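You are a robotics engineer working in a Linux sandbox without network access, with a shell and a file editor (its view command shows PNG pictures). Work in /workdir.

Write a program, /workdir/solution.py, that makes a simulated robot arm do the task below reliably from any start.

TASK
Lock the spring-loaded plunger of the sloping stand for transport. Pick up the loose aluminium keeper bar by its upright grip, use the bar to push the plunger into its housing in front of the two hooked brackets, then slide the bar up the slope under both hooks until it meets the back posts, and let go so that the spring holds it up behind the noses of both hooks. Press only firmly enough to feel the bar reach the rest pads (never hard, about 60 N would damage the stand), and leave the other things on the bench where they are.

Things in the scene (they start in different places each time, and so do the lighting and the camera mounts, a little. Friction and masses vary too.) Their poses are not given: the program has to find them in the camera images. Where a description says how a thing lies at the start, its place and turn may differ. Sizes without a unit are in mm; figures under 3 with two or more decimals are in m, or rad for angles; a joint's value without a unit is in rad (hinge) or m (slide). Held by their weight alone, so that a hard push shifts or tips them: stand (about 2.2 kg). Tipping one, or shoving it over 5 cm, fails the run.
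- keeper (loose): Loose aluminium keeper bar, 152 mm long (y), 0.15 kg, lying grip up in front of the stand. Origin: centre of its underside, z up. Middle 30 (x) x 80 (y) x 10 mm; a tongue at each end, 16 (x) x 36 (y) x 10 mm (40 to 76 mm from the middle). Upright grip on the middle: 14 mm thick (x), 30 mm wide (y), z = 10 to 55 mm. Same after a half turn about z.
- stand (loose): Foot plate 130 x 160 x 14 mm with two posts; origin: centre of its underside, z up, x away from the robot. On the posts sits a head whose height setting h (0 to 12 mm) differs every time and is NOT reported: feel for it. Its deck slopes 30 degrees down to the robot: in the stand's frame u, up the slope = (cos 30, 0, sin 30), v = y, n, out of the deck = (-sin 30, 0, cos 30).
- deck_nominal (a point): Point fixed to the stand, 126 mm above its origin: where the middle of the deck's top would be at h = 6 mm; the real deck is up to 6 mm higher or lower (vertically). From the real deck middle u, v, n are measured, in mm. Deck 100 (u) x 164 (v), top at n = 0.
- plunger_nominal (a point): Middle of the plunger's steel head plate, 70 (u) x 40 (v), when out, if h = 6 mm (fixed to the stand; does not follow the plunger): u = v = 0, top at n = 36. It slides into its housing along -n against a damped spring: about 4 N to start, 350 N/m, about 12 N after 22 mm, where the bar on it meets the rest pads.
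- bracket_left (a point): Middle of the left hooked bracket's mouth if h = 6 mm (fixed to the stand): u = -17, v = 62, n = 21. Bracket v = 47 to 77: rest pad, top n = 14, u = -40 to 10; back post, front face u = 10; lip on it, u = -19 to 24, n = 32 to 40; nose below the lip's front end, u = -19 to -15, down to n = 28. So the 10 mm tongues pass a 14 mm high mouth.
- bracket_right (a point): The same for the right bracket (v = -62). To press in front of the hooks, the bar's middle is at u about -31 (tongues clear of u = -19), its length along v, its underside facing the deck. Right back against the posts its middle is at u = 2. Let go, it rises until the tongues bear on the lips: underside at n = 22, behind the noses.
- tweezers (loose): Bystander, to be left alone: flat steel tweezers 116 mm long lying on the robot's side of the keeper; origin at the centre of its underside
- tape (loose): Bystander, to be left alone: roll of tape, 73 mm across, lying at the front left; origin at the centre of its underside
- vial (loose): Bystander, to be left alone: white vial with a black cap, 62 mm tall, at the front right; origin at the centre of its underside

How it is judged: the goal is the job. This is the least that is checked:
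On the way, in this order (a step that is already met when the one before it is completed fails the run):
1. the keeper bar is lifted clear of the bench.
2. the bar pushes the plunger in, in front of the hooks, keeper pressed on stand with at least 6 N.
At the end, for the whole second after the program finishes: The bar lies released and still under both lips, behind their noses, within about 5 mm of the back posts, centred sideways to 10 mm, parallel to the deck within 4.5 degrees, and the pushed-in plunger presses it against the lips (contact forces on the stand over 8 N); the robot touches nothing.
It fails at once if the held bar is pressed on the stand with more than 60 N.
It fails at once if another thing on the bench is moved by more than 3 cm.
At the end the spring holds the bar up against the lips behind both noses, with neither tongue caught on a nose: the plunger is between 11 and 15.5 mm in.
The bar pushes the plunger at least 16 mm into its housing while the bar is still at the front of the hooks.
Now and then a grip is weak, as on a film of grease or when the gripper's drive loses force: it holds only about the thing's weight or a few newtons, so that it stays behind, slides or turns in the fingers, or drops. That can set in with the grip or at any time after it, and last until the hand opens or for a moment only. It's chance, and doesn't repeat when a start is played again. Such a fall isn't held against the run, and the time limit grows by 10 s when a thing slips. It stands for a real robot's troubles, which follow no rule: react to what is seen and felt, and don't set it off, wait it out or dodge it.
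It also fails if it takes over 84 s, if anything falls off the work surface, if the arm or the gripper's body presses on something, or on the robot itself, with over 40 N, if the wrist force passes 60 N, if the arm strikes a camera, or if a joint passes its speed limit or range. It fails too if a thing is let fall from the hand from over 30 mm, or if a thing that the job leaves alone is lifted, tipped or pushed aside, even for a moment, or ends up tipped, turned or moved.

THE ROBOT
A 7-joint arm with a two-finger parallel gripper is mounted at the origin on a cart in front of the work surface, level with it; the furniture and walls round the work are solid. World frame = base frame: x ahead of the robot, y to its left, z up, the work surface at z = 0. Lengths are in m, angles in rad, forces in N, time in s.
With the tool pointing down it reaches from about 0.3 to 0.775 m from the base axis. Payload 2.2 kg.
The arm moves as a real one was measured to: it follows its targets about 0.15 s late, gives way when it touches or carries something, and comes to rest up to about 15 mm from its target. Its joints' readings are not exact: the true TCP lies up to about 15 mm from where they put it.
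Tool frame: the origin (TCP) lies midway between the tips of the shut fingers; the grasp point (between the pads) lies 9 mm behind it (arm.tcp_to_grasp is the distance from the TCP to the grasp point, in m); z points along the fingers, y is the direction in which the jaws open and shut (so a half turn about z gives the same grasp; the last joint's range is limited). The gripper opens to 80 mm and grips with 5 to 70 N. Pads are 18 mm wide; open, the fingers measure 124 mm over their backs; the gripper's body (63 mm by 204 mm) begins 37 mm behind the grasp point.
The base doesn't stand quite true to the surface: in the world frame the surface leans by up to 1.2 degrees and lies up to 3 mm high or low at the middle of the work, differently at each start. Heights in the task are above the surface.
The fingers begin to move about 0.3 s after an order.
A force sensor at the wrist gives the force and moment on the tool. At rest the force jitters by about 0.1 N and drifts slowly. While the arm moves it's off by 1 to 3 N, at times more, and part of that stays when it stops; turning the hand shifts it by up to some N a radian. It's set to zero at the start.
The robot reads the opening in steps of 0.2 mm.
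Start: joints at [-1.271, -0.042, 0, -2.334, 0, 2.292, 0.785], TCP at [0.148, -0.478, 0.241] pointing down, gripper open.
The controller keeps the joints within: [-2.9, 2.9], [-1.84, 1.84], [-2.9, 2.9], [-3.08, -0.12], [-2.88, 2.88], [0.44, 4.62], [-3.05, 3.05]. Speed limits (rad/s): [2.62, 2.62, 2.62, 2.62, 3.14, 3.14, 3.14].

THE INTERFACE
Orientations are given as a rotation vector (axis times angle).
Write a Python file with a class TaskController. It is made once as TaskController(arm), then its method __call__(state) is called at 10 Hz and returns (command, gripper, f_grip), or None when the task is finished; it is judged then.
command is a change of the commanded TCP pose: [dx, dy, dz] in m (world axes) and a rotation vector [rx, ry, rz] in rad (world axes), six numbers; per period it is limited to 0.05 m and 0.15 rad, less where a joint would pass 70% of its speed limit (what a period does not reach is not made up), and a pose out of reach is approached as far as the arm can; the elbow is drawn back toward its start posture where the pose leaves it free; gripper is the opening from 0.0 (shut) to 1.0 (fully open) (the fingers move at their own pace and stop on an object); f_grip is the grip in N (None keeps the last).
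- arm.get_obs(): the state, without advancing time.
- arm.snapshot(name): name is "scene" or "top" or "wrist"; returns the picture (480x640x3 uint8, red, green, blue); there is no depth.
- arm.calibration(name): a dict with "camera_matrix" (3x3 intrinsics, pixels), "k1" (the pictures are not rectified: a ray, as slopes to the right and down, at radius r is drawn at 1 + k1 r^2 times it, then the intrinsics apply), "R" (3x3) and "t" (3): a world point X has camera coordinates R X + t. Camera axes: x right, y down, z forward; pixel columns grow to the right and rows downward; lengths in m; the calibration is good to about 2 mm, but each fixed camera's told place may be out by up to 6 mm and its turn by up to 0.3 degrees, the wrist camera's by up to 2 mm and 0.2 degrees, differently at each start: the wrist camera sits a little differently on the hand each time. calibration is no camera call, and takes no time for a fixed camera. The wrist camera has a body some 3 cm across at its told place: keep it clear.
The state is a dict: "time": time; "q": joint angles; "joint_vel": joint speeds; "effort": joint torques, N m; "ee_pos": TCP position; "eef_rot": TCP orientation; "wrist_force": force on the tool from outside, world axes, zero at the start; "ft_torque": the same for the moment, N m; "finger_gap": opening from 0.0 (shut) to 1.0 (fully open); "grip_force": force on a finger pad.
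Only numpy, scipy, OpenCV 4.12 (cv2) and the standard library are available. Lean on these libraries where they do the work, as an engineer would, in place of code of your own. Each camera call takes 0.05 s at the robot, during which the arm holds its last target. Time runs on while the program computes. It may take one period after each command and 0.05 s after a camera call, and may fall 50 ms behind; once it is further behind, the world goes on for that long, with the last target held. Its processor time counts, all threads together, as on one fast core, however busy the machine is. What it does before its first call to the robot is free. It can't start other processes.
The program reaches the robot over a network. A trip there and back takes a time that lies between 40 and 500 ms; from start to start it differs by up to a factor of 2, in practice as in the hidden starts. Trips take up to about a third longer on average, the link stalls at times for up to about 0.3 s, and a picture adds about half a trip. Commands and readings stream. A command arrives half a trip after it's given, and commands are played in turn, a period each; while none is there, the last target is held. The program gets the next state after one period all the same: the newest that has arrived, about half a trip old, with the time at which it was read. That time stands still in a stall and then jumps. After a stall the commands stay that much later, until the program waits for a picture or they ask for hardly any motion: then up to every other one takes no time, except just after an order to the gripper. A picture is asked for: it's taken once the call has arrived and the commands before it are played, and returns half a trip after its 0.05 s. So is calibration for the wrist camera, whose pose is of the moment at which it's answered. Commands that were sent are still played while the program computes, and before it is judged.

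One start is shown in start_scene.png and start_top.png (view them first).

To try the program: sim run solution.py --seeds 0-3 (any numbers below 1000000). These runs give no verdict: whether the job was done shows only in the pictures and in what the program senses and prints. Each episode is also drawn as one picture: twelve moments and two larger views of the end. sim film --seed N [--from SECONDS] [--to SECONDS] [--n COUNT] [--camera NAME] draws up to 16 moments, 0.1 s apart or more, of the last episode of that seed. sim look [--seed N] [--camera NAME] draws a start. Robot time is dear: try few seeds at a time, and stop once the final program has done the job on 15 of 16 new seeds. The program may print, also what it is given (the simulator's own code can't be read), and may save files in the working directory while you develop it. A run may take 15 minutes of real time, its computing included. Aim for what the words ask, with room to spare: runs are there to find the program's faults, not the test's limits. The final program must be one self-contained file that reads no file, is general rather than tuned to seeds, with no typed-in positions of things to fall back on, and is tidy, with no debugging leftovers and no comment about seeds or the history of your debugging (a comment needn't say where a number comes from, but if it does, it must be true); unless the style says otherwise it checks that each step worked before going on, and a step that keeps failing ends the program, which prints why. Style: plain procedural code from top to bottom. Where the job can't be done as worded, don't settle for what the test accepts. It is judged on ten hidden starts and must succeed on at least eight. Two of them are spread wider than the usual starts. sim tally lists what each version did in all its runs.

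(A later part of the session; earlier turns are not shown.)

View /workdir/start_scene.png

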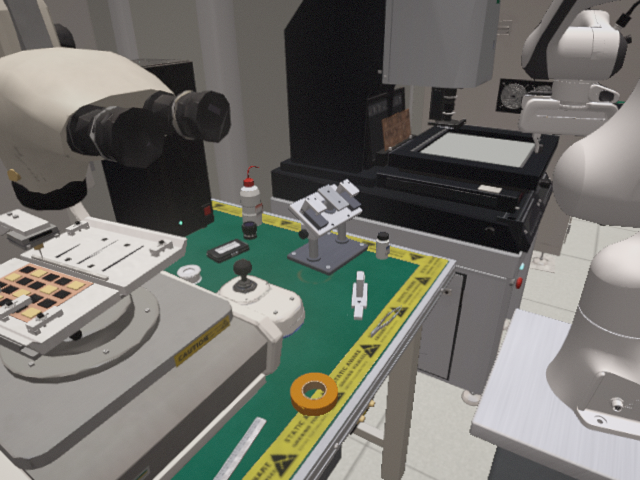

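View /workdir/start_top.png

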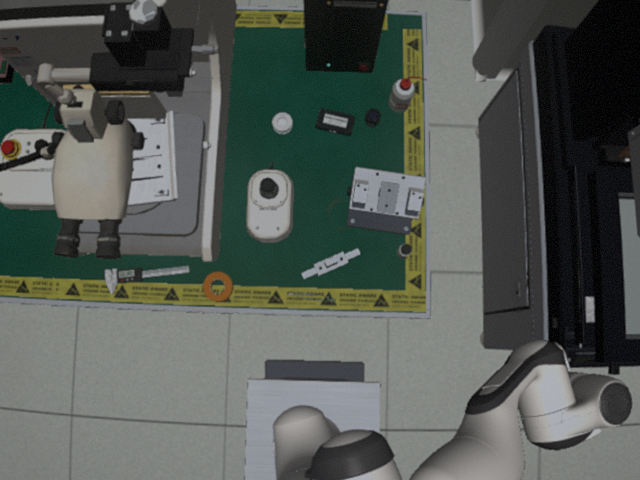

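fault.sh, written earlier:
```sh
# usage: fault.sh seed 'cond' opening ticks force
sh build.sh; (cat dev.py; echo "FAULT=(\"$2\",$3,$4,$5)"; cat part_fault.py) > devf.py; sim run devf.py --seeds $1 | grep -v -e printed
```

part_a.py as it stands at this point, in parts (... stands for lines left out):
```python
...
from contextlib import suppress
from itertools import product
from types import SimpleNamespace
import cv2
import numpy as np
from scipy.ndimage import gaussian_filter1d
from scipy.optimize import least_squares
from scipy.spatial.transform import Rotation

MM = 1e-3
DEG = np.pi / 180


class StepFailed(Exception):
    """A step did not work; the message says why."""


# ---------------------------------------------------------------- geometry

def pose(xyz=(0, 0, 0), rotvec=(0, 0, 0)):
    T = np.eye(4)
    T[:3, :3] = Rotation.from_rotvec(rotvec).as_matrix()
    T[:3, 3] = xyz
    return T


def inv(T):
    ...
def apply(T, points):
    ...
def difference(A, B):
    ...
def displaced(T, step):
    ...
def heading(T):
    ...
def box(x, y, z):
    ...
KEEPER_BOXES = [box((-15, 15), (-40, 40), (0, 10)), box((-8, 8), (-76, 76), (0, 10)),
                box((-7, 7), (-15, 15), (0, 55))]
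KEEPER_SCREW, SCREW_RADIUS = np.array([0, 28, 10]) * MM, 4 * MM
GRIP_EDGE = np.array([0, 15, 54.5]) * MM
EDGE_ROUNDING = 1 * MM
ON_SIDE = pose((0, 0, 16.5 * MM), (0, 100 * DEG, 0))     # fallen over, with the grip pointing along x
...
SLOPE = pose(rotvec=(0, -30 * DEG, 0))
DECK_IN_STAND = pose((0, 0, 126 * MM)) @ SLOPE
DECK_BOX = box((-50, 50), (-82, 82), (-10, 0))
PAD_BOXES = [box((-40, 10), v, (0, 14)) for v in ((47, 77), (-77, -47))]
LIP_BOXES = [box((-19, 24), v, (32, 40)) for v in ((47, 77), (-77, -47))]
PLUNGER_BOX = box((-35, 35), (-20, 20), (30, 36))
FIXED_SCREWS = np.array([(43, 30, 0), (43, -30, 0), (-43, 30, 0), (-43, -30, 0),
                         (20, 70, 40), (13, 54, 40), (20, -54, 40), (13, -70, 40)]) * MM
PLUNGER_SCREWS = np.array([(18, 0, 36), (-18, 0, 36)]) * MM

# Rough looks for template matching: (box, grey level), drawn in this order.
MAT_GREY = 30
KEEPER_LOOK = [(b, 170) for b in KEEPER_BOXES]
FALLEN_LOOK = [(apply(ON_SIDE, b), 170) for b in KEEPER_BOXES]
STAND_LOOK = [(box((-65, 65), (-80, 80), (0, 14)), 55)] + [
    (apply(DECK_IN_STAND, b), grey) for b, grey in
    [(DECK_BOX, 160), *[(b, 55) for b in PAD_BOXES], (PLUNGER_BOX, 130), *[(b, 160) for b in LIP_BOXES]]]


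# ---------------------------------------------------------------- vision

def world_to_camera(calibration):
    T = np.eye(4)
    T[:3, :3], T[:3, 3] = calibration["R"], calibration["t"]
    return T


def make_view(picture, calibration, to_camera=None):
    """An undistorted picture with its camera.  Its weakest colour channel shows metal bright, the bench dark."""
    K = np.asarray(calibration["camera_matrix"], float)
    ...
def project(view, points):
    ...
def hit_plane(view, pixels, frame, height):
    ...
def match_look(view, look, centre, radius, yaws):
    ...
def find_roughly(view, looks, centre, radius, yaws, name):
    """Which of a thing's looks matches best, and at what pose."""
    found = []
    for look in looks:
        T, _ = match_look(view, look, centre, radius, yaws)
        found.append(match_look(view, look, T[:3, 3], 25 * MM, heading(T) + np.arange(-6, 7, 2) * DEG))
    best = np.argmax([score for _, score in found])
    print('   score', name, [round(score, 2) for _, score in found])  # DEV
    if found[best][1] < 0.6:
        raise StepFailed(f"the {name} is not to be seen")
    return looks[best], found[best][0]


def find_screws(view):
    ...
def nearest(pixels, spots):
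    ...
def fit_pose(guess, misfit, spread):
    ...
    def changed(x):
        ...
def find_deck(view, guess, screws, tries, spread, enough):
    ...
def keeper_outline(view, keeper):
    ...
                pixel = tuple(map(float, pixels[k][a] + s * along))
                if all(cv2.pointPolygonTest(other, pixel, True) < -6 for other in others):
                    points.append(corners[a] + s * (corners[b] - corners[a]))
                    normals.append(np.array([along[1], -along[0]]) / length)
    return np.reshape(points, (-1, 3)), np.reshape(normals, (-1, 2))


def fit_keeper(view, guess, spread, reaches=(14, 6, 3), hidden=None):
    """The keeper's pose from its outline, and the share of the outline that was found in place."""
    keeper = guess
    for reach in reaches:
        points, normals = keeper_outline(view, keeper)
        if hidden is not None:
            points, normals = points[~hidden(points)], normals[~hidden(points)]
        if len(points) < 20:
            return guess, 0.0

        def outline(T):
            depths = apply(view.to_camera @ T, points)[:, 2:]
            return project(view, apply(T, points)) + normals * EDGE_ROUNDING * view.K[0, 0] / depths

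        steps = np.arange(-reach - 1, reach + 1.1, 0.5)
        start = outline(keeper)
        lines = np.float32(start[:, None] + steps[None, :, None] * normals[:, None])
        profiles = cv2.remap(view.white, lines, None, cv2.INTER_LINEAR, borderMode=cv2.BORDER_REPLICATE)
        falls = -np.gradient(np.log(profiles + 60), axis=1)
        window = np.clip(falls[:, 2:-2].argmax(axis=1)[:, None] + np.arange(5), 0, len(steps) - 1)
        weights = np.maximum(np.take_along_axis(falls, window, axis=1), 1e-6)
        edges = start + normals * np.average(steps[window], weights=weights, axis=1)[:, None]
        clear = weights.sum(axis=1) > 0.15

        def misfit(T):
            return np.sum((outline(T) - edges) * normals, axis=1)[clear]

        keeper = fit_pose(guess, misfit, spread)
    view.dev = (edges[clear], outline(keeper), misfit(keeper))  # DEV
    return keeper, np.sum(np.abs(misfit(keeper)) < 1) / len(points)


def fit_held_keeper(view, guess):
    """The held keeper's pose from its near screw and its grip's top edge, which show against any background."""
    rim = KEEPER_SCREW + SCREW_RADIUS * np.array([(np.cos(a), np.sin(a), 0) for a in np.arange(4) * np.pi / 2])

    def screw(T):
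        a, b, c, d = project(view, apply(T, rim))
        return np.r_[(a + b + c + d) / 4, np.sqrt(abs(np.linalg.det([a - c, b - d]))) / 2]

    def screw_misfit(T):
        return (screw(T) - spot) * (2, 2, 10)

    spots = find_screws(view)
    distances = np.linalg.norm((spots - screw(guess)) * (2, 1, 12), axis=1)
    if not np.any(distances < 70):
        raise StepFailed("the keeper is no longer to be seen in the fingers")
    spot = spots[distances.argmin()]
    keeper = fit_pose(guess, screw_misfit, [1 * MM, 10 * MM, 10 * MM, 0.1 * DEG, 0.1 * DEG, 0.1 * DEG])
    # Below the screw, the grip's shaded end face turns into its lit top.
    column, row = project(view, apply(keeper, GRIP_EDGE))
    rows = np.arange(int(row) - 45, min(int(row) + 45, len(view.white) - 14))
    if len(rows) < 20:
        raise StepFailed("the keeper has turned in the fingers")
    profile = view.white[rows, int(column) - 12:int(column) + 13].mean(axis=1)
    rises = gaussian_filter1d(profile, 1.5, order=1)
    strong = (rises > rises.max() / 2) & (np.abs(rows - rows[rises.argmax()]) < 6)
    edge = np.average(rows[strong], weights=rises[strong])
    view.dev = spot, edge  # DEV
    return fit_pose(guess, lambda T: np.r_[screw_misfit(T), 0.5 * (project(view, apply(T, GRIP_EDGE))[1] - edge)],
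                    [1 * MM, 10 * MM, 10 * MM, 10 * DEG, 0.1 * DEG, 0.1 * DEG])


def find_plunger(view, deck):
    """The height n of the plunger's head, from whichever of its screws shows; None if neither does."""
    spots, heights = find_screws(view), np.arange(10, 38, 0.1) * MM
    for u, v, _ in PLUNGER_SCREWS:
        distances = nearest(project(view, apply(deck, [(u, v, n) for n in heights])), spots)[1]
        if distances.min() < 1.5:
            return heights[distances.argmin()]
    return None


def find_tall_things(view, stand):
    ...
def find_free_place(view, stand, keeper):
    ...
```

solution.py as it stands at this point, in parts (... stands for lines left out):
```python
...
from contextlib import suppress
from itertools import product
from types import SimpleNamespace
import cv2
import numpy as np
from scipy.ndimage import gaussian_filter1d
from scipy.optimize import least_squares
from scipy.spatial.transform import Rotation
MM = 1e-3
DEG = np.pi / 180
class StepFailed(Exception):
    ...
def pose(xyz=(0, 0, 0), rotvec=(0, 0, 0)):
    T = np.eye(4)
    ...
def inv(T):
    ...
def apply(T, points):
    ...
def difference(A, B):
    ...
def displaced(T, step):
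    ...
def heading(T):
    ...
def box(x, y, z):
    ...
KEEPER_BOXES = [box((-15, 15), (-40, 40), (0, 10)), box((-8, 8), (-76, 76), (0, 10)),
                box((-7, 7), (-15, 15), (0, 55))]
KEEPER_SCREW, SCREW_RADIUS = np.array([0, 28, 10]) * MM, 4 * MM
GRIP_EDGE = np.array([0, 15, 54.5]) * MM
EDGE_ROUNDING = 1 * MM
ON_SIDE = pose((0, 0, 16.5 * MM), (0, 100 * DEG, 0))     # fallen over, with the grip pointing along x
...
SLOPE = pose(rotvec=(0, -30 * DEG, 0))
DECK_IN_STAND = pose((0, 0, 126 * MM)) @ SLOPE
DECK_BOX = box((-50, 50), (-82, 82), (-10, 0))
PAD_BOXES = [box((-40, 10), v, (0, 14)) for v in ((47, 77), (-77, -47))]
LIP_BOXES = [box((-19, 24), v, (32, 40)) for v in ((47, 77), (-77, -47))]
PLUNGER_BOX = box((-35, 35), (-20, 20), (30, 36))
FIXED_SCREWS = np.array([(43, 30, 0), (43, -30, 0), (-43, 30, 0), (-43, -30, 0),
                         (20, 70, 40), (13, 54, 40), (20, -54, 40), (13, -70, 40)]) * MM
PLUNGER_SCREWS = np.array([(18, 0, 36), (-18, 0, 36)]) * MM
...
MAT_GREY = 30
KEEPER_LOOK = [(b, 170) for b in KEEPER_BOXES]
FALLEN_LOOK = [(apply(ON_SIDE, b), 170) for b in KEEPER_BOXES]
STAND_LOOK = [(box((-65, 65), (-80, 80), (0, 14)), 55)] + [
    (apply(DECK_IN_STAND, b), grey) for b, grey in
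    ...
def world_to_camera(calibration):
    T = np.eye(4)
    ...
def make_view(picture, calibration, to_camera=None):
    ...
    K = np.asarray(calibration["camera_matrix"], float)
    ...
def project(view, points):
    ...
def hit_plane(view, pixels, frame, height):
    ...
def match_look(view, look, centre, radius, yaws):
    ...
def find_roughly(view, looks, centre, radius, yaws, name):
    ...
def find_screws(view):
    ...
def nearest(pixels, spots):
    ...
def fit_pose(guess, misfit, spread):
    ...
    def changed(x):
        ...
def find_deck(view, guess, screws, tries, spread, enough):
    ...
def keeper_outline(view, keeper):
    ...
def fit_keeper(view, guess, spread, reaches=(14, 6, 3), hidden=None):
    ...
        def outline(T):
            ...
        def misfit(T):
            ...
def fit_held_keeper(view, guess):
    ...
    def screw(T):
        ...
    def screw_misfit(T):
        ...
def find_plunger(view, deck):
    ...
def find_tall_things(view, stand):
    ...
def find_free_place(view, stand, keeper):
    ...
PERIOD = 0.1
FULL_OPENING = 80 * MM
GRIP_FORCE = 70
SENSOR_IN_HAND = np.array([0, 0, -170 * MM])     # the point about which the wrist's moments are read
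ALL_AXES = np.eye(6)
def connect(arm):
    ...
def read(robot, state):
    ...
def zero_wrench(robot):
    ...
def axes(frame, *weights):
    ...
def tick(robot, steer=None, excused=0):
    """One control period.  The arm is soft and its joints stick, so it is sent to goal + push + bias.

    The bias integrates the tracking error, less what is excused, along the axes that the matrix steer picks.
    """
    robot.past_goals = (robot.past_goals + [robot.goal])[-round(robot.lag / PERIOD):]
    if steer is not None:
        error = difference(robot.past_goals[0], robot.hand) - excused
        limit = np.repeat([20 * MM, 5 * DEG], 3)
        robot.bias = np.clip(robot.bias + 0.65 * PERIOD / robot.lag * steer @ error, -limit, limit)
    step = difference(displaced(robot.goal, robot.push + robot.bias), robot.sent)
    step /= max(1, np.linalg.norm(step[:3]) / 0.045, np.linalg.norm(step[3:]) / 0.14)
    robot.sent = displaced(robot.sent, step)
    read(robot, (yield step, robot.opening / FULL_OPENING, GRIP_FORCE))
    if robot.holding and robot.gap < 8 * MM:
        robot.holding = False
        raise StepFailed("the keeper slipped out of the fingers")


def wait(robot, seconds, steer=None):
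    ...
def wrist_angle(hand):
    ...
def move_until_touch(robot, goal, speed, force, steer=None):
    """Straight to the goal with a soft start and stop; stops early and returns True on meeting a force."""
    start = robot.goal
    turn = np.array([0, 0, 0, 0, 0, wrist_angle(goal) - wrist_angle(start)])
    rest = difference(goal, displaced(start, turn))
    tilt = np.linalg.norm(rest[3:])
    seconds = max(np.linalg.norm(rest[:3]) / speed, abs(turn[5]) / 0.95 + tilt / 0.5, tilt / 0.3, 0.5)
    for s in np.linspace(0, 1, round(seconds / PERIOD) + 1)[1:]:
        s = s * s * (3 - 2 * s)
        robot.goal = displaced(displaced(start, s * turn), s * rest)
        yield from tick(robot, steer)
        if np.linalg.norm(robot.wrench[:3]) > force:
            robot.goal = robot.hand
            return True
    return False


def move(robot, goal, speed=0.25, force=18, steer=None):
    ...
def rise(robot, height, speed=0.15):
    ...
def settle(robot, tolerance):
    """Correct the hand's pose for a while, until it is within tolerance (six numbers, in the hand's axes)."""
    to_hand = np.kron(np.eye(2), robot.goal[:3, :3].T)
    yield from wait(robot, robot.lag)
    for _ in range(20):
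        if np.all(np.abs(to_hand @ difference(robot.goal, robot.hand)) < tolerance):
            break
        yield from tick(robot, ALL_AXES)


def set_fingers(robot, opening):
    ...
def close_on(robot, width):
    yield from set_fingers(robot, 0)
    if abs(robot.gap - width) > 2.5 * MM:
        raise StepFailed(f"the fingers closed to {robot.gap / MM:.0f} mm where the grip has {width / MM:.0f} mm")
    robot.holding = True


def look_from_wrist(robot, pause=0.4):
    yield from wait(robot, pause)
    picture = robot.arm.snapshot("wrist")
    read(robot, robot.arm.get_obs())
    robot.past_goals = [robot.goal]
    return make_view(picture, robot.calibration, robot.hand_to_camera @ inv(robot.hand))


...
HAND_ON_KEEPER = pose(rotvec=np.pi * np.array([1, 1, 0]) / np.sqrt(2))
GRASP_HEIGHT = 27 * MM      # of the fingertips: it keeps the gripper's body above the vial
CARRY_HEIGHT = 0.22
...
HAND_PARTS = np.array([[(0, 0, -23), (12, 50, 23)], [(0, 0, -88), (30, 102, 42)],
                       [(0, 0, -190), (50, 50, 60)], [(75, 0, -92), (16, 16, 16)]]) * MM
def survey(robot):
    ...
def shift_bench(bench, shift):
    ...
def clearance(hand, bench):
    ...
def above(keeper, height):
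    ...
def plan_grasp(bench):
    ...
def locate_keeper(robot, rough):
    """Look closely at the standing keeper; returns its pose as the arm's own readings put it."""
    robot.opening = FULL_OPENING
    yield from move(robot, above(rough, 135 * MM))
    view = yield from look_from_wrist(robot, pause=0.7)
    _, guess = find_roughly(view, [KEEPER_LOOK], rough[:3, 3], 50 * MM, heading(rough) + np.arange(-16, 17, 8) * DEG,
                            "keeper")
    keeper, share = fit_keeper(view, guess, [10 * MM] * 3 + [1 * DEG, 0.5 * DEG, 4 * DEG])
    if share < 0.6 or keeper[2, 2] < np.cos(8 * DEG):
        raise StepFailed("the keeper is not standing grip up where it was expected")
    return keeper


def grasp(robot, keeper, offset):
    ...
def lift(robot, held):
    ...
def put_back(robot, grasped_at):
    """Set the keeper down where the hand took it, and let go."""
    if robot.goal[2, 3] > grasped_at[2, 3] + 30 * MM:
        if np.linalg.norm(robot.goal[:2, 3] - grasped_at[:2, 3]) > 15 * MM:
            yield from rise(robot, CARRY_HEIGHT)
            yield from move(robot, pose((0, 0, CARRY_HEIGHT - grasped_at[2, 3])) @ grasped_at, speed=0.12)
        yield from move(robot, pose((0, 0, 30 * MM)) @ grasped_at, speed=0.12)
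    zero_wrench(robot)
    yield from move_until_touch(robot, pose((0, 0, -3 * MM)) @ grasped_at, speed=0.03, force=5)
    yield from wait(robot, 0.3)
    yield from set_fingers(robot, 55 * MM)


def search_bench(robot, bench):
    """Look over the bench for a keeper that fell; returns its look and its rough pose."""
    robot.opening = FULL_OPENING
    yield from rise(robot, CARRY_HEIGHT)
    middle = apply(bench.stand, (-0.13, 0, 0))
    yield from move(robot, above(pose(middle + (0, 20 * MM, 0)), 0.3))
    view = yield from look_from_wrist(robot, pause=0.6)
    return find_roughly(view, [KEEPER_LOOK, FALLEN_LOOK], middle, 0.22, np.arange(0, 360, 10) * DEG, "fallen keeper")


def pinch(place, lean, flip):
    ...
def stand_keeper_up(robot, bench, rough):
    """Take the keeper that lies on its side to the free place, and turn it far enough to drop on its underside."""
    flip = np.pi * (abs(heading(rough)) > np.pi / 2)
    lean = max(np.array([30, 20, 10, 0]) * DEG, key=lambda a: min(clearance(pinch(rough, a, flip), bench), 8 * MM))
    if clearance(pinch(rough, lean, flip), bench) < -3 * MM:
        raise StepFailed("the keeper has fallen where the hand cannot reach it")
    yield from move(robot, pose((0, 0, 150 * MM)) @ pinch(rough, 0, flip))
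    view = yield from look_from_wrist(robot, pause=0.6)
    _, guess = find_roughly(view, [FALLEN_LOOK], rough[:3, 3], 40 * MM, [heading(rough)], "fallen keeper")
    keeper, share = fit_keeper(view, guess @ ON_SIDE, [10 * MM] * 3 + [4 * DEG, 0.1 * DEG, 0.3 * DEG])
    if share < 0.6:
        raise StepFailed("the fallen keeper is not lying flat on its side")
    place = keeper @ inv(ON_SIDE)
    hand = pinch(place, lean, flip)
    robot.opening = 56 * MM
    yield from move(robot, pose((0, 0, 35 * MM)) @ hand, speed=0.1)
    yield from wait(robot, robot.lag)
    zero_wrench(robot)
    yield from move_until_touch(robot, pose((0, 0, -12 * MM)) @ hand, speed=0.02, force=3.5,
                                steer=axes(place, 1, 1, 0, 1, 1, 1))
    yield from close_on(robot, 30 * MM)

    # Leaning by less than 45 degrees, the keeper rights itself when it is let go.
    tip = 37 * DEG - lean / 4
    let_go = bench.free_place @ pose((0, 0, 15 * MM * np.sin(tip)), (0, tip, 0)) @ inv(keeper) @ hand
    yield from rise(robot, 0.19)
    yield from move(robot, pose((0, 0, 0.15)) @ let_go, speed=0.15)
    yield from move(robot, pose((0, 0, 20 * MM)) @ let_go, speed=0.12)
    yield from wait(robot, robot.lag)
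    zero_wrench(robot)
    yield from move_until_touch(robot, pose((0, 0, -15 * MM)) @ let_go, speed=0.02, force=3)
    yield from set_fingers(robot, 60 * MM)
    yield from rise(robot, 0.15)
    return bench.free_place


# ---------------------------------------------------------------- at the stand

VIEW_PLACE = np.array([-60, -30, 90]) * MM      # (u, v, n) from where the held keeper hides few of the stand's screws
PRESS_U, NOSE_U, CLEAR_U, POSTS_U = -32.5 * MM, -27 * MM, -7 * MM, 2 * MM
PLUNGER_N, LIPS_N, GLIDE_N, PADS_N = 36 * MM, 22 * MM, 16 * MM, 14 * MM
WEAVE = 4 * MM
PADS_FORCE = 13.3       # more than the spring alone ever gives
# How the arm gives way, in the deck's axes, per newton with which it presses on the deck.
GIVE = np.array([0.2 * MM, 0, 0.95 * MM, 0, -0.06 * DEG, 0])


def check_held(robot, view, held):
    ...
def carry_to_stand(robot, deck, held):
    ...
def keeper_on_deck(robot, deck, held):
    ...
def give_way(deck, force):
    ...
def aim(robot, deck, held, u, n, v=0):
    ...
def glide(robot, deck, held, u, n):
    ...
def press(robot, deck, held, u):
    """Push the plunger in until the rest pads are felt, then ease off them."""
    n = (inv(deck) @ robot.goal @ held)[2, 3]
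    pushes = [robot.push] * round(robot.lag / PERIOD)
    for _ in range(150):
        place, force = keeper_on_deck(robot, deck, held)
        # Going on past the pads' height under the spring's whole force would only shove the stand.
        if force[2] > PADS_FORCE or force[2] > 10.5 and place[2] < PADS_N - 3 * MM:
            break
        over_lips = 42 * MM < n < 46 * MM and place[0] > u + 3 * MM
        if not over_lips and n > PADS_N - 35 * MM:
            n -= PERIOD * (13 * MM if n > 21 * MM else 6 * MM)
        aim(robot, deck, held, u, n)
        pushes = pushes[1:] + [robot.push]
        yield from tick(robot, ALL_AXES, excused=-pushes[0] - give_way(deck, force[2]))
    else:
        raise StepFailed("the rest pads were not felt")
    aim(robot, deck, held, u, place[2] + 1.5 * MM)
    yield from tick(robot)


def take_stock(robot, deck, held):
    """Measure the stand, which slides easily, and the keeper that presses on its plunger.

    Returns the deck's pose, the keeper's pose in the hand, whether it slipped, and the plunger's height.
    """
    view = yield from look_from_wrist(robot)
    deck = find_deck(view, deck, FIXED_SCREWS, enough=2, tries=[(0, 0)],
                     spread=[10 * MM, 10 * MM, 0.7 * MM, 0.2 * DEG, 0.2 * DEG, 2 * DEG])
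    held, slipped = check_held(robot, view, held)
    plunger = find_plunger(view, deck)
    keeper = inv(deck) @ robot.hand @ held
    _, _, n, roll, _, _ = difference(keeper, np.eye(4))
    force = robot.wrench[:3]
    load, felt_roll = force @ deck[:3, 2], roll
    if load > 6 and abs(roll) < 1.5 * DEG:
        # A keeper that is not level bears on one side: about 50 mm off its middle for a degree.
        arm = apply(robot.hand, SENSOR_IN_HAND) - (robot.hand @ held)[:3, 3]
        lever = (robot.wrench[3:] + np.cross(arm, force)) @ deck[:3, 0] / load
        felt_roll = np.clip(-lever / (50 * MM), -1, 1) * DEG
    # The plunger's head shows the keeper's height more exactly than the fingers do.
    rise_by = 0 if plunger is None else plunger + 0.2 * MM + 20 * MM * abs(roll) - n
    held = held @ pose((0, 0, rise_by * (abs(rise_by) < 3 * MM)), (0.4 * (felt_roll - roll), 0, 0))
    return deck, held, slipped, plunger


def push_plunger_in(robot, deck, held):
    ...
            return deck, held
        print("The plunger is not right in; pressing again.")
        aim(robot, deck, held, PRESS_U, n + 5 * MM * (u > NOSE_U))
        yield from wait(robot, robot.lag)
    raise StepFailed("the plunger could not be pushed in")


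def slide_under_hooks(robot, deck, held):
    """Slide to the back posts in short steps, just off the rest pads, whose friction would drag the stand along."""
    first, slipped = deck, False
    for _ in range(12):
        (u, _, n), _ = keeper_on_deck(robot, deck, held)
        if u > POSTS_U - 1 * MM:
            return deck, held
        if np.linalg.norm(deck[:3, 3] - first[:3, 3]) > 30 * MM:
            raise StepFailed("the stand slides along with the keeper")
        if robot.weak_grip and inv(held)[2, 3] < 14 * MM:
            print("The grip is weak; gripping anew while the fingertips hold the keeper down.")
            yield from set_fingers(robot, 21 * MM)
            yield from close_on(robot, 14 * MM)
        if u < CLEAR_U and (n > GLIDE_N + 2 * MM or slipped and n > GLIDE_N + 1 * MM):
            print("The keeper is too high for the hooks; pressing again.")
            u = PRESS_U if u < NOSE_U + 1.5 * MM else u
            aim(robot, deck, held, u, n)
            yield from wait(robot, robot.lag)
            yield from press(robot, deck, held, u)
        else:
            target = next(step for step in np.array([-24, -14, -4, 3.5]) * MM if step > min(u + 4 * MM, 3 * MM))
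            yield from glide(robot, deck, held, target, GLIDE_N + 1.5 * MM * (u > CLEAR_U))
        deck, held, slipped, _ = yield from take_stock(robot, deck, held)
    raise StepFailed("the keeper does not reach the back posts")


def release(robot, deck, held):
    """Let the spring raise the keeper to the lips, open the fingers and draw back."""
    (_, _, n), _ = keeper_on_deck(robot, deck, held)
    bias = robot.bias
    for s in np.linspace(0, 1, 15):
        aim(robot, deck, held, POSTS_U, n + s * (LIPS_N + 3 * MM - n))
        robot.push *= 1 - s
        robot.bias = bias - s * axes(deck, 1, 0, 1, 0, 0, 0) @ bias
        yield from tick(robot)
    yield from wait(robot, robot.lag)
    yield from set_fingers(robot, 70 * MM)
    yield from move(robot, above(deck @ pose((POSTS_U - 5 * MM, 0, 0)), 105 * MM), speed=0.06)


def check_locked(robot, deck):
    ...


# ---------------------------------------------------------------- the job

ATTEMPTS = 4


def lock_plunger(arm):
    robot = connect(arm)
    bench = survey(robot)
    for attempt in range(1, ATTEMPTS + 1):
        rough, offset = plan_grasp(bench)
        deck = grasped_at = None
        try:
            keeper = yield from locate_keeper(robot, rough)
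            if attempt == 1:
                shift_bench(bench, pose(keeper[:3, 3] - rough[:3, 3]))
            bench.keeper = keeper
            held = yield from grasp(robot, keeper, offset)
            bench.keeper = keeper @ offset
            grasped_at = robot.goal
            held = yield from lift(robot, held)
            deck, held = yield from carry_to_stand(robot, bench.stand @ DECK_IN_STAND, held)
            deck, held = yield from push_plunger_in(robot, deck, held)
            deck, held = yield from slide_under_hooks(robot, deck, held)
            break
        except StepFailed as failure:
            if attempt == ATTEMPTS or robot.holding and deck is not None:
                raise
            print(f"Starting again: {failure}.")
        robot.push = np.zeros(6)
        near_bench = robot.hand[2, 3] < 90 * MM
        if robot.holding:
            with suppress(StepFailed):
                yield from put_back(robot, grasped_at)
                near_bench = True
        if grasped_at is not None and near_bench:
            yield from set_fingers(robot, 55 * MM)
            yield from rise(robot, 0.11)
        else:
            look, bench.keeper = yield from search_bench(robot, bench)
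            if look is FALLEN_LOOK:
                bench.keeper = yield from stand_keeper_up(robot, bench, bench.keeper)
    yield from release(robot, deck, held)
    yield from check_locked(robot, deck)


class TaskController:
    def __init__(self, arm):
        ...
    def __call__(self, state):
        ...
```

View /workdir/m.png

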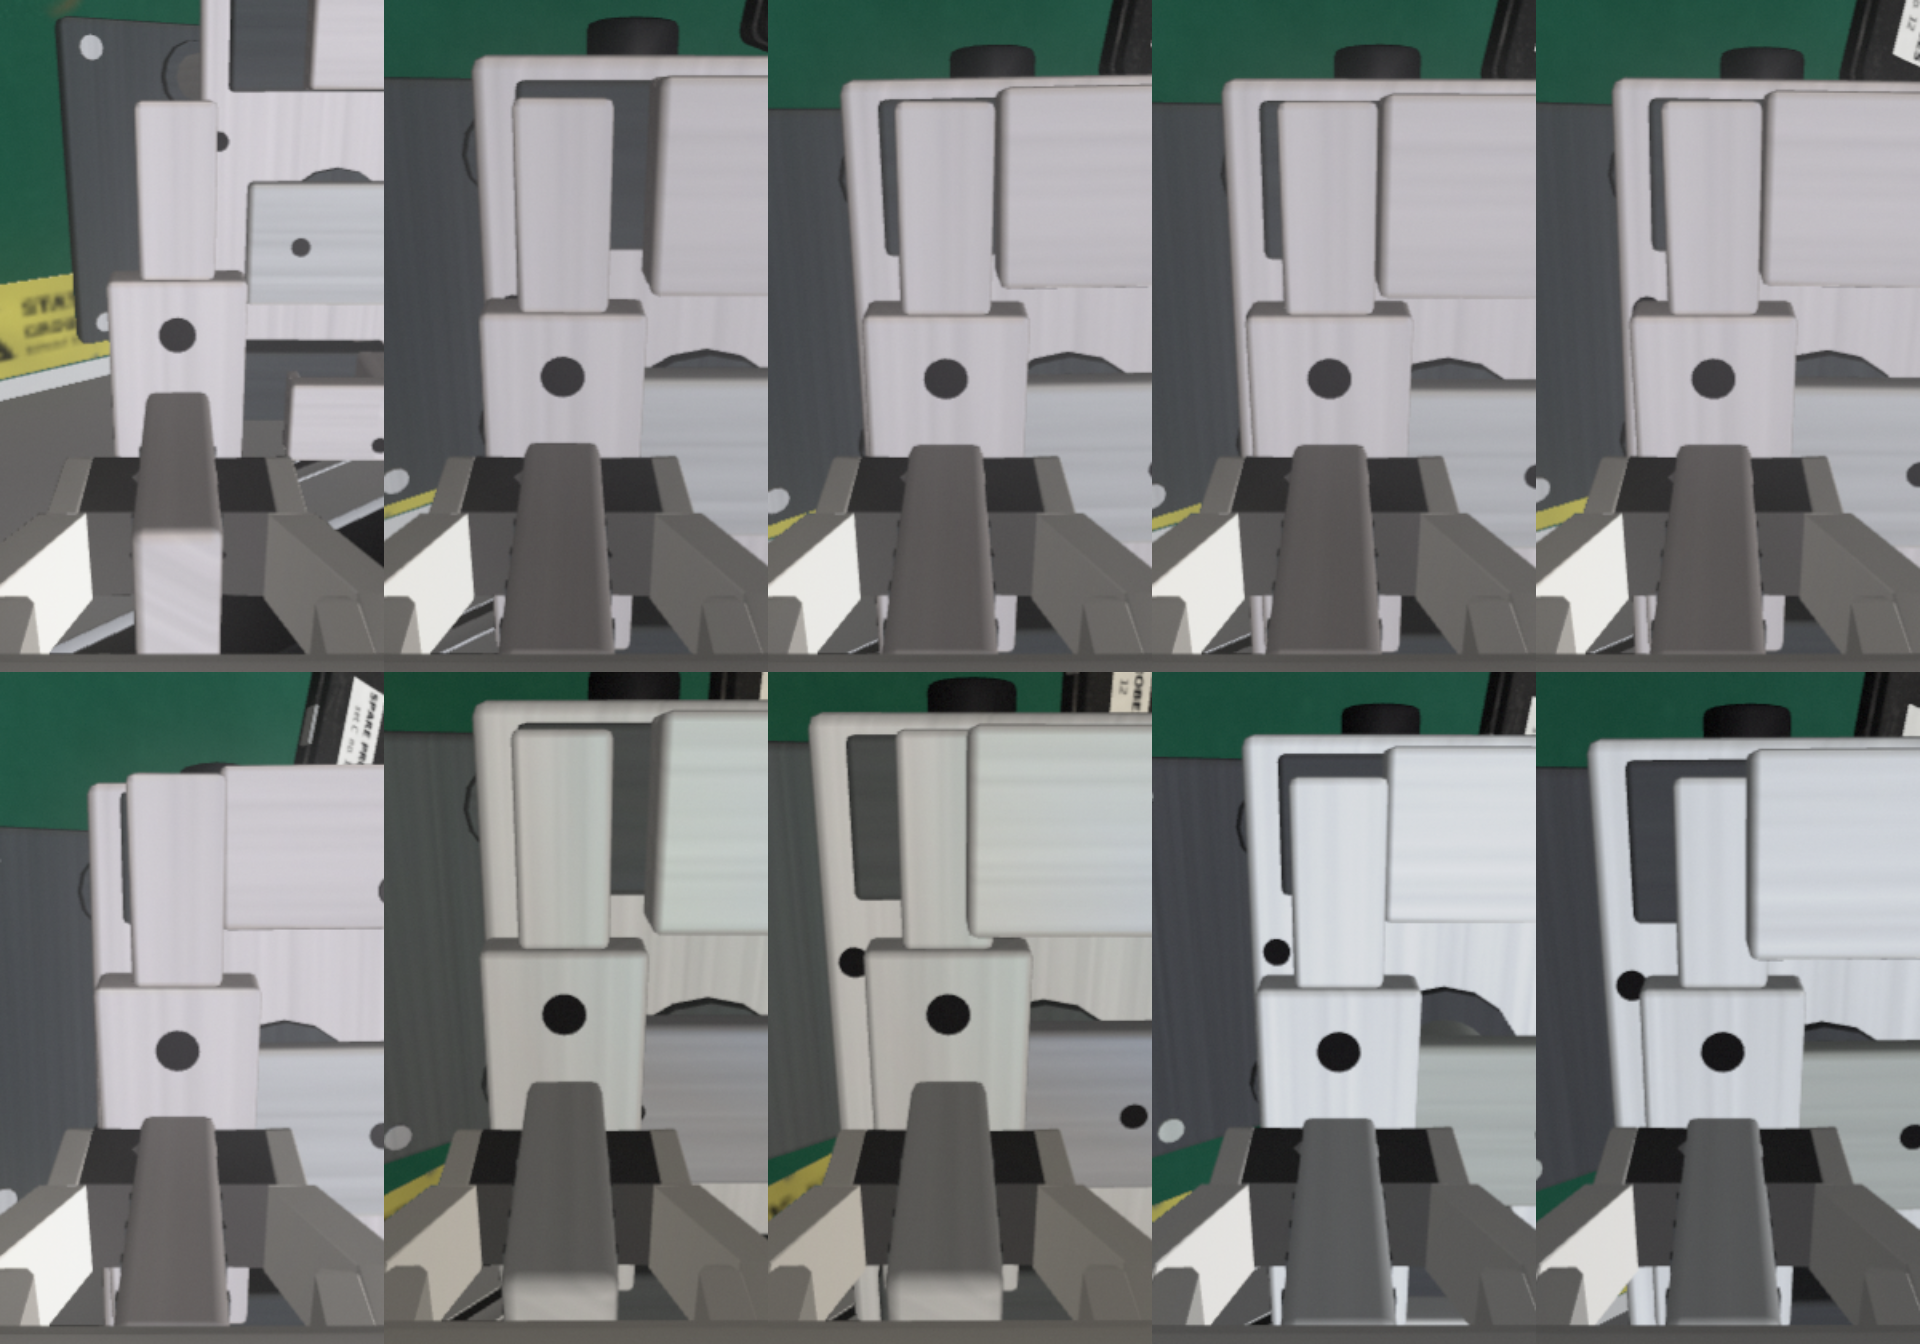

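```bash
cd /workdir; python3 - <<'E'
s=open('part_a.py').read()
i=s.index("    # Below the screw"); j=s.index("def find_plunger")
s=s[:i]+'''    # Below the screw, the grip's shaded end face turns into its lit top.  Where that edge is hidden or faint,
    # the keeper's roll is left as guessed.
    column, row = np.int32(project(view, apply(keeper, GRIP_EDGE)))
    if row > LAST_CLEAR_ROW - 10:
        return keeper
    rows = np.arange(row - 45, min(row + 45, LAST_CLEAR_ROW))
    profile = view.white[rows, column - 12:column + 13].mean(axis=1)
    rises = gaussian_filter1d(np.log(profile + 1), 1.5, order=1)
    strong = (rises > rises.max() / 2) & (np.abs(rows - rows[rises.argmax()]) < 6)
    if rises[strong].sum() < 0.1:
        return keeper
    edge = np.average(rows[strong], weights=(rises * profile)[strong])
    return fit_pose(guess, lambda T: np.r_[screw_misfit(T), 0.5 * (project(view, apply(T, GRIP_EDGE))[1] - edge)],
                    [1 * MM, 10 * MM, 10 * MM, 10 * DEG, 0.1 * DEG, 0.1 * DEG])


'''+s[j:]
s=s.replace("MAT_GREY = 30\n","MAT_GREY = 30\n").replace("# ---------------------------------------------------------------- vision\n","# ---------------------------------------------------------------- vision\n\nLAST_CLEAR_ROW = 445        # of the wrist picture; the gripper's body fills its bottom\n\n")
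s=s.replace('''    """A step did not work; the message says why."""
''','''    """A step did not work; the message says why."""


class KeeperLost(StepFailed):
    """The fingers have shut on nothing."""
''')
s=s.replace('''    """The held keeper's pose from its near screw and its grip's top edge, which show against any background."""''','''    """The held keeper's pose from the place and size of its near screw and from its grip's top edge.

    Unlike its outline, these show against any background.
    """''')
s=s.replace('''    """The keeper's pose from its outline, and the share of the outline that was found in place."""''','''    """The keeper's pose from its outline on the bench, and the share of the outline that was found in place.

    hidden(points) tells which points of the outline the hand covers.
    """''')
s=s.replace("def fit_keeper(view, guess, spread, reaches=(14, 6, 3), hidden=None):","def fit_keeper(view, guess, spread, hidden=None):").replace("for reach in reaches:","for reach in (14, 6, 3):")
open('part_a.py','w').write(s)

s=open('part_b.py').read()
chk='''    if robot.holding and robot.gap < 8 * MM:
        robot.holding = False
        raise StepFailed("the keeper slipped out of the fingers")
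'''
s=s.replace(chk,"")
s=s.replace('''    robot.state, robot.time = state, state["time"]  # DEV
''','''    robot.state, robot.time = state, state["time"]  # DEV
'''+chk.replace("StepFailed","KeeperLost"))
s=s.replace("def look_from_wrist(robot, pause=0.4):","def look_from_wrist(robot, pause):\n    \"\"\"A wrist picture, after a pause for the arm to come to rest.\"\"\"")
s=s.replace("    view = yield from look_from_wrist(robot)\n","    view = yield from look_from_wrist(robot, pause=0.3)\n")
s=s.replace("above(rough, 135 * MM)","above(rough, 145 * MM)")
s=s.replace("flip = np.pi * (abs(heading(rough)) > np.pi / 2)","flip = 0 if -20 * DEG < heading(rough) < 170 * DEG else np.pi      # keeps the last joint within its range")
i=s.index("    yield from rise(robot, 0.19)"); j=s.index("    yield from wait(robot, robot.lag)\n    zero_wrench(robot)\n    yield from move_until_touch(robot, pose((0, 0, -15")
s=s[:i]+'''    # The hand turns only while it points down: leaning sideways would swing the whole arm round.
    over_place = pose((0, 0, 0.17)) @ pinch(bench.free_place, 0, flip)
    yield from rise(robot, 45 * MM)
    yield from move(robot, pose((0, 0, 0.17)) @ pinch(place, 0, flip), speed=0.15)
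    yield from move(robot, over_place, speed=0.15)
    yield from move(robot, pose((0, 0, 20 * MM)) @ let_go, speed=0.12)
'''+s[j:]
s=s.replace("""    yield from rise(robot, 0.15)
    return bench.free_place""","""    yield from rise(robot, 80 * MM)
    yield from move(robot, over_place)
    return bench.free_place""")
s=s.replace("tilt / 0.3, 0.5)","tilt / 0.38, 0.5)")
s=s.replace("enough=6","enough=5")
s=s.replace("""    for _ in range(150):
        place, force""","""    enough = max(PADS_FORCE, keeper_on_deck(robot, deck, held)[1][2] + 1.5)
    for _ in range(150):
        place, force""").replace("if force[2] > PADS_FORCE or","if force[2] > enough or")
s=s.replace("over_lips = ","not_lined_up = ").replace("if not over_lips and n > PADS_N - 35 * MM:","if not not_lined_up and n > PADS_N - 35 * MM:")
s=s.replace("""        not_lined_up = 42 * MM < n < 46 * MM and place[0] > u + 3 * MM
        if not not_lined_up and""","""        about_to_hit_lips = 42 * MM < n < 46 * MM and place[0] > u + 3 * MM
        if not about_to_hit_lips and""")
i=s.index("def slide_under_hooks"); j=s.index("def release")
s=s[:i]+'''def slide_under_hooks(robot, deck, held, first_deck):
    """Slide to the back posts in short steps, just off the rest pads, whose friction would drag the stand along."""
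    slipped = glided = False
    for _ in range(12):
        (u, _, n), _ = keeper_on_deck(robot, deck, held)
        if u > POSTS_U - 1 * MM:
            return deck, held
        if np.linalg.norm(deck[:3, 3] - first_deck[:3, 3]) > 32 * MM:
            raise StepFailed("the stand slides along with the keeper")
        if robot.weak_grip and inv(held)[2, 3] < 14 * MM:
            print("The grip is weak; gripping anew while the fingertips hold the keeper down.")
            yield from set_fingers(robot, 21 * MM)
            yield from close_on(robot, 14 * MM)
        caught = glided and u < NOSE_U + 0.5 * MM
        too_high = u < CLEAR_U and n > GLIDE_N + (1 * MM if slipped else 2 * MM)
        glided = not (caught or too_high)
        if glided:
            target = next(step for step in SLIDE_STEPS if step > min(u + 4 * MM, POSTS_U))
            yield from glide(robot, deck, held, target, GLIDE_N + 1.5 * MM * (u > CLEAR_U))
        else:
            print("The keeper does not pass under the noses; pressing again.")
            u = PRESS_U if u < NOSE_U + 1.5 * MM else u
            aim(robot, deck, held, u, n)
            yield from wait(robot, robot.lag)
            yield from press(robot, deck, held, u)
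        deck, held, slipped, _ = yield from take_stock(robot, deck, held)
    raise StepFailed("the keeper does not reach the back posts")


'''+s[j:]
s=s.replace("PRESS_U, NOSE_U, CLEAR_U, POSTS_U = -32.5 * MM, -27 * MM, -7 * MM, 2 * MM\nPLUNGER_N, LIPS_N, GLIDE_N, PADS_N = 36 * MM, 22 * MM, 16 * MM, 14 * MM\n",
"""# Where the keeper's middle presses, meets the noses, has passed them, and meets the posts.
PRESS_U, NOSE_U, CLEAR_U, POSTS_U = -32.5 * MM, -27 * MM, -7 * MM, 2 * MM
# Where its underside meets the plunger, rests when locked, slides, and meets the rest pads.
PLUNGER_N, LIPS_N, GLIDE_N, PADS_N = 36 * MM, 22 * MM, 16 * MM, 14 * MM
SLIDE_STEPS = np.array([-23, -13, -3.5, 3.5]) * MM
""")
i=s.index("def lock_plunger"); j=s.index("class TaskController")
s=s[:i]+'''def recover(robot, bench, grasped_at):
    """Get the keeper standing on the bench again, and its rough pose into bench.keeper."""
    robot.push = np.zeros(6)
    if robot.holding:
        with suppress(KeeperLost):
            yield from put_back(robot, grasped_at)
    if grasped_at is not None and robot.hand[2, 3] < grasped_at[2, 3] + 45 * MM:
        yield from set_fingers(robot, 55 * MM)
        yield from rise(robot, 0.11)
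        return
    look, bench.keeper = yield from search_bench(robot, bench)
    if look is FALLEN_LOOK:
        bench.keeper = yield from stand_keeper_up(robot, bench, bench.keeper)


def lock_plunger(arm):
    robot = connect(arm)
    DEV.robot = robot  # DEV
    bench = survey(robot)
    for attempt in range(1, ATTEMPTS + 1):
        rough, offset = plan_grasp(bench)
        grasped_at = first_deck = None
        try:
            keeper = yield from locate_keeper(robot, rough)
            if attempt == 1:
                shift_bench(bench, pose(keeper[:3, 3] - rough[:3, 3]))
            held = yield from grasp(robot, keeper, offset)
            bench.keeper, grasped_at = keeper @ offset, robot.goal
            held = yield from lift(robot, held)
            first_deck, held = yield from carry_to_stand(robot, bench.stand @ DECK_IN_STAND, held)
            robot.notes.update(deck=first_deck, held=held)  # DEV
            deck, held = yield from push_plunger_in(robot, first_deck, held)
            deck, held = yield from slide_under_hooks(robot, deck, held, first_deck)
            break
        except StepFailed as failure:
            # The steps at the stand have made their own tries; only a lost keeper is worth a new start there.
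            if attempt == ATTEMPTS or robot.holding and first_deck is not None:
                raise
            print(f"Starting again: {failure}.")
            print('   at', robot.time)  # DEV
        yield from recover(robot, bench, grasped_at)
    yield from release(robot, deck, held)
    yield from check_locked(robot, deck)


'''+s[j:]
s=s.replace("""    yield from set_fingers(robot, 55 * MM)


def search_bench""","""    robot.holding = False


def search_bench""").replace('"""Set the keeper down where the hand took it, and let go."""','"""Set the keeper down where the hand took it."""')
s=s.replace("    robot.holding = False\n\n\ndef search_bench","\n\ndef search_bench")
open('part_b.py','w').write(s)
E
sh fault.sh 15 "'press' in names and rb.wrench[2]>4" 14.3 900 5 | grep -v score; sh fault.sh 17 "'push_plunger_in' in names and rb.time>16" 25 5 70
```

```bash
cd /workdir; for s in $(seq 100 159); do f=$(sim look --seed $s --camera top | sed 's/picture: //'); cp $f d/look$s.png; done; cat > t9.py <<'E'
from dev import *
import io,contextlib
D=pickle.load(open('d/p0.pkl','rb')); cal=D['top'][1]
for i in range(100,160):
    arm=SimpleNamespace(snapshot=lambda n:cv2.imread(f'd/look{i}.png')[...,::-1].copy(),calibration=lambda n:cal)
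    with contextlib.redirect_stdout(io.StringIO()) as o:
        b=survey(SimpleNamespace(arm=arm,pics=[],state=None)); plan_grasp(b)
    S=b.stand; print(i,show(S)[[0,1,5]],'rel yaw',round((heading(S)-np.arctan2(S[1,3],S[0,3]))/DEG),show(b.keeper)[[0,1,5]],' '.join(o.getvalue().split()))
E
python3 t9.py
```

```text
seed 15: ran (46.57 s, 1.13 s of it while the program computed)
  peaks (forces smoothed over 0.04 s; joint_speed as a share of its limit): {'wrist_N': 12.31, 'joint_speed': 0.44}
    lag 0.44
      grasp clearance 11 shift 0.0 twist 0 yaw -40
      3.9 keeper [ 481.8 -142.7    2.3    1.1    0.1 -130.5] share 0.98 vs top [ 3.5 11.8  2.3  1.1  0.1 -1. ]
      6.6 settled [-1.1  0.4  1.2  0.2 -0.1 -0.2]
      9.8 held [ 0.   2.5 28.1  0.5  0.   0. ] change [-1.9 -1.3 -1.  -0.5  0.  -0.2] share 0.88 grip 69.68581438064575
      15.7 deck [ 643.6 -178.8  126.2    0.4  -30.6   -0.9] vs guess [-3.9  3.9 -0.2  0.  -0.6 -0.7] held [-0.1 -0.1  0.4 -0.9]
       >>> FAULT 20.3167 ['lock_plunger', 'push_plunger_in', 'press', 'tick']
      25.6 pads [-33.1  -0.7  -5.4  -0.3   0.    0. ] [ 0.  -0.9 10.8] n -6.4
    The keeper has slipped 21 mm in the fingers.
      26.4 stand [-0.9  2.   0.2] bar [-31.5  -1.5  13.4  -0.2   0.1  -0.2] F [-2.1  0.3 12.6] felt 0.1 pl 13.5 held [ 0.4  1.  20.7  0. ]
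    The grip is weak; gripping anew while the fingertips hold the keeper down.
      31.1 stand [ 0.4 -0.2 -0.1] bar [-21.6  -0.3  16.9  -0.1  -0.8  -0. ] F [-1.7  0.7  9.9] felt 0.0 pl 16.1 held [-0.2 -0.1 -0.4  0. ]
      33.9 stand [0.2 0.1 0.1] bar [-12.2  -0.7  14.9  -0.1   0.2   0.1] F [-1.  -0.1 10.6] felt 0.2 pl 14.6 held [-0.1 -0.2 -0.   0. ]
      36.6 stand [ 0.   0.1 -0.1] bar [-2.7 -0.8 16.1 -0.  -0.  -0.3] F [-1.2 -0.3 10.2] felt 0.1 pl None held [-0.1 -0.2 -0.1  0. ]
      39.0 stand [ 0.7  0.  -0. ] bar [ 2.   0.6 17.8  0.   0.3 -0.3] F [-2.6 -0.4  8.6] felt 0.0 pl None held [-0.2 -0.   0.1  0. ]
      40.9 lips [ 3.2  0.5 21.3 -0.   0.1 -0.7] [ 1.3 -0.3  1.7]
    Locked: the keeper is 0.0 mm from the posts and 0.3 mm off centre, the plunger 14.3 mm in.
    low grip [(20.6, 5), (20.7, 5), (20.8, 5)] [(26.9, 5), (27.0, 5)] 60
    saved d/r_f4ec.pkl end 45.0833
seed 15 drawn, picture: /workdir/pics/film_28_15.png
1 run
seed 17: ran (30.52 s, 1.37 s of it while the program computed)
  peaks (forces smoothed over 0.04 s; joint_speed as a share of its limit): {'wrist_N': 2.44, 'joint_speed': 0.7}
    lag 0.42
       score stand [0.94]
       score keeper [0.93]
      grasp clearance 6 shift -0.021 twist -10 yaw 62
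       score keeper [0.91]
      4.3 keeper [493.8 -22.7   8.    1.1   0.3 -27.5] share 0.97 vs top [14.1  2.7  8.   1.1  0.3  0.5]
      7.0 settled [ 1.   2.3  1.3  0.3 -0.1 -1.3]
      10.3 held [-0.  -0.9 28.5 -0.4  0.   0. ] change [ 0.   4.3 -1.9  0.1 -0.   0.8] share 0.61 grip 69.71765756607056
    The keeper has slipped 3 mm in the fingers.
      14.5 deck [618.3 -92.6 137.4   1.  -30.9   0.4] vs guess [-2.9  1.8  5.7  0.2 -0.9 -1.4] held [-0.1  3.1 -0.6 -0.2]
       >>> FAULT 16.0417 ['lock_plunger', 'push_plunger_in', 'press', 'tick']
    Starting again: the keeper slipped out of the fingers.
       at 17.3417
       score fallen keeper [0.74, 0.83]
      clearance 0.033673185215955595
       score fallen keeper [0.83]
      23.2 fallen [ 455.7 -128.3    4.8   -0.1    0.7 -169.6] share 1.0 lean 29.999999999999996
    Stopped: the fingers closed to 0 mm where the grip has 30 mm.
    low grip [(16.6, 0), (17.3, 0), (18.1, 0)] [(17.3, 0), (18.1, 0)] 3
    saved d/r_f960.pkl end 29.0167
seed 17 drawn, picture: /workdir/pics/film_29_17.png
1 run
```

```text
100 [ 692.5 -122.5    6. ] rel yaw 16 [553.4 -50.3 159.5] score stand [0.75] score keeper [0.91] grasp clearance 3 shift -0.021 twist 0 yaw 70
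101 [ 662.5 -105.     2. ] rel yaw 11 [475.1   6.6  17. ] score stand [0.89] score keeper [0.93] grasp clearance 42 shift 0.0 twist 0 yaw 107
102 [ 597.5 -170.    12. ] rel yaw 28 [556.2 -40.3 120. ] score stand [0.74] score keeper [0.92] grasp clearance -30 shift 0.0 twist 0 yaw 30
103 [660.  -52.5  10. ] rel yaw 15 [487.6 -72.   82.5] score stand [0.93] score keeper [0.94] grasp clearance 38 shift 0.0 twist 0 yaw -8
104 [ 637.5 -115.   -10. ] rel yaw 0 [485.1 -53.  163. ] score stand [0.93] score keeper [0.94] grasp clearance 13 shift 0.0 twist 0 yaw 73
105 [ 662.5 -120.     8. ] rel yaw 18 [ 429.2 -158.7  144.5] score stand [0.91] score keeper [0.9] grasp clearance 11 shift 0.0 twist 0 yaw 54
106 [600. -35. -10.] rel yaw -7 [ 410.1 -123.    75. ] score stand [0.92] score keeper [0.93] grasp clearance 34 shift 0.0 twist 0 yaw -15
107 [ 662.5 -100.   -12. ] rel yaw -3 [488.7 -62.2  82.5] score stand [0.92] score keeper [0.94] grasp clearance 43 shift 0.0 twist 0 yaw -8
108 [ 607.5 -125.    12. ] rel yaw 24 [491.2  -2.8  90. ] score stand [0.93] score keeper [0.96] grasp clearance 19 shift 0.0 twist 0 yaw 0
109 [ 632.5 -135.     0. ] rel yaw 12 [560.   15.   69.5] score stand [0.89] score keeper [0.94] grasp clearance 11 shift -0.014 twist 0 yaw 160
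110 [610. -75.   0.] rel yaw 7 [460.   80.  170.5] score stand [0.92] score keeper [0.85] grasp clearance 7 shift 0.0 twist 0 yaw 80
111 [ 552.5 -127.5   -8. ] rel yaw 5 [459.2  63.7 172.5] score stand [0.93] score keeper [0.8] grasp clearance 32 shift 0.0 twist 0 yaw 82
112 [ 645. -105.  -12.] rel yaw -3 [448.7  45.3  58. ] score stand [0.92] score keeper [0.94] grasp clearance 44 shift 0.0 twist 0 yaw -32
113 [ 690.  -117.5   12. ] rel yaw 22 [518.7 -42.8  60. ] score stand [0.9] score keeper [0.94] grasp clearance 30 shift 0.0 twist 0 yaw -30
114 [675.  -67.5   6. ] rel yaw 12 [ 478.4 -137.8   30. ] score stand [0.92] score keeper [0.93] grasp clearance 11 shift 0.0 twist 0 yaw 120
115 [670.  -62.5   8. ] rel yaw 13 [ 554.2 -151.2  172.5] score stand [0.93] score keeper [0.91] grasp clearance -1 shift -0.021 twist 0 yaw 82
116 [655.  -47.5  12. ] rel yaw 16 [441.2 -12.8  67.5] score stand [0.93] score keeper [0.94] grasp clearance 75 shift 0.0 twist 0 yaw -23
117 [ 667.5 -162.5  -16. ] rel yaw -2 [479.1 -43.1  50.5] score stand [0.79] score keeper [0.94] grasp clearance 74 shift 0.0 twist 0 yaw -40
118 [ 590. -145.   -8.] rel yaw 6 [459.2  76.2  58. ] score stand [0.75] score keeper [0.93] grasp clearance 42 shift 0.0 twist 0 yaw -32
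119 [665. -25.  16.] rel yaw 18 [461.6   0.6 131. ] score stand [0.93] score keeper [0.95] grasp clearance 58 shift 0.0 twist 0 yaw 41
120 [655. -80.   2.] rel yaw 9 [490.1  41.6  32. ] score stand [0.92] score keeper [0.94] grasp clearance 44 shift 0.0 twist 0 yaw 122
121 [645. -25.   0.] rel yaw 2 [475.  95.  -2.] score stand [0.88] score keeper [0.82] grasp clearance 19 shift 0.0 twist 0 yaw 88
122 [680.  -52.5  -4. ] rel yaw 0 [460.4  39.4   0. ] score stand [0.95] score keeper [0.93] grasp clearance 78 shift 0.0 twist 0 yaw 90
123 [ 635. -140.  -12.] rel yaw 0 [451.2  35.3 146.5] score stand [0.79] score keeper [0.94] grasp clearance 75 shift 0.0 twist 0 yaw 56
124 [ 650. -175.   -4.] rel yaw 11 [517.9 -23.1 107. ] score stand [0.79] score keeper [0.94] grasp clearance 35 shift 0.0 twist 0 yaw 17
125 [680. -65.   8.] rel yaw 13 [511.7 -26.2 133. ] score stand [0.93] score keeper [0.94] grasp clearance 35 shift 0.0 twist 0 yaw 43
126 [690. -55. -10.] rel yaw -5 [495.1  17.   30. ] score stand [0.92] score keeper [0.95] grasp clearance 58 shift 0.0 twist 0 yaw 120
127 [ 697.5 -145.     4. ] rel yaw 16 [552.9 -94.4 148. ] score stand [0.88] score keeper [0.93] grasp clearance 9 shift -0.014 twist 0 yaw 58
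128 [ 695.  -112.5   -8. ] rel yaw 1 [ 554.2 -138.8   15. ] score stand [0.92] score keeper [0.92] grasp clearance 6 shift -0.021 twist 0 yaw 105
129 [ 590. -120.  -14.] rel yaw -3 [410.  -61.4  93.5] score stand [0.92] score keeper [0.92] grasp clearance 16 shift 0.0 twist 0 yaw 3
130 [ 700. -110.    4.] rel yaw 13 [510.4  -1.9  30. ] score stand [0.85] score keeper [0.95] grasp clearance 59 shift 0.0 twist 0 yaw 120
131 [660. -55.   8.] rel yaw 13 [464.2  26.3  32. ] score stand [0.92] score keeper [0.93] grasp clearance 47 shift 0.0 twist 0 yaw 122
132 [ 582.5 -135.     8. ] rel yaw 21 [461.7  21.3 112.5] score stand [0.78] score keeper [0.94] grasp clearance 17 shift 0.0 twist -10 yaw 22
133 [672.5 -75.   -4. ] rel yaw 2 [485.4 -35.6  92. ] score stand [0.91] score keeper [0.94] grasp clearance 54 shift 0.0 twist 0 yaw 2
134 [ 650.  -112.5   14. ] rel yaw 24 [425.  -66.1 157.5] score stand [0.93] score keeper [0.95] grasp clearance 64 shift 0.0 twist 0 yaw 68
135 [642.5 -42.5  -4. ] rel yaw 0 [ 480.4 -170.6   45. ] score stand [0.89] score keeper [0.92] grasp clearance 19 shift 0.0 twist 0 yaw 135
136 [607.5 -97.5 -12. ] rel yaw -3 [483.7 -44.7 140.5] score stand [0.89] score keeper [0.92] grasp clearance 5 shift -0.021 twist 0 yaw 50
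137 [ 660.  -157.5    4. ] rel yaw 17 [ 470.4 -106.9  110.5] score stand [0.78] score keeper [0.93] grasp clearance 43 shift 0.0 twist 0 yaw 20
138 [ 600.  -152.5    6. ] rel yaw 20 [513.4  -5.3  73. ] score stand [0.73] score keeper [0.94] grasp clearance 15 shift 0.0 twist 0 yaw -17
139 [542.5 -40.    2. ] rel yaw 6 [420.1  54.1  11.5] score stand [0.91] score keeper [0.94] grasp clearance 3 shift 0.0 twist 10 yaw 102
Traceback (most recent call last):
  File "/workdir/t9.py", line 7, in <module>
    b=survey(SimpleNamespace(arm=arm,pics=[],state=None)); plan_grasp(b)
  File "/workdir/dev.py", line 530, in survey
    _, keeper = find_roughly(view, [KEEPER_LOOK], apply(stand, (-0.17, 0, 0)), 0.22, np.arange(0, 180, 7.5) * DEG,
                ~~~~~~~~~~~~^^^^^^^^^^^^^^^^^^^^^^^^^^^^^^^^^^^^^^^^^^^^^^^^^^^^^^^^^^^^^^^^^^^^^^^^^^^^^^^^^^^^^^
  File "/workdir/dev.py", line 165, in find_roughly
    raise StepFailed(f"the {name} is not to be seen")
dev.StepFailed: the keeper is not to be seen
```

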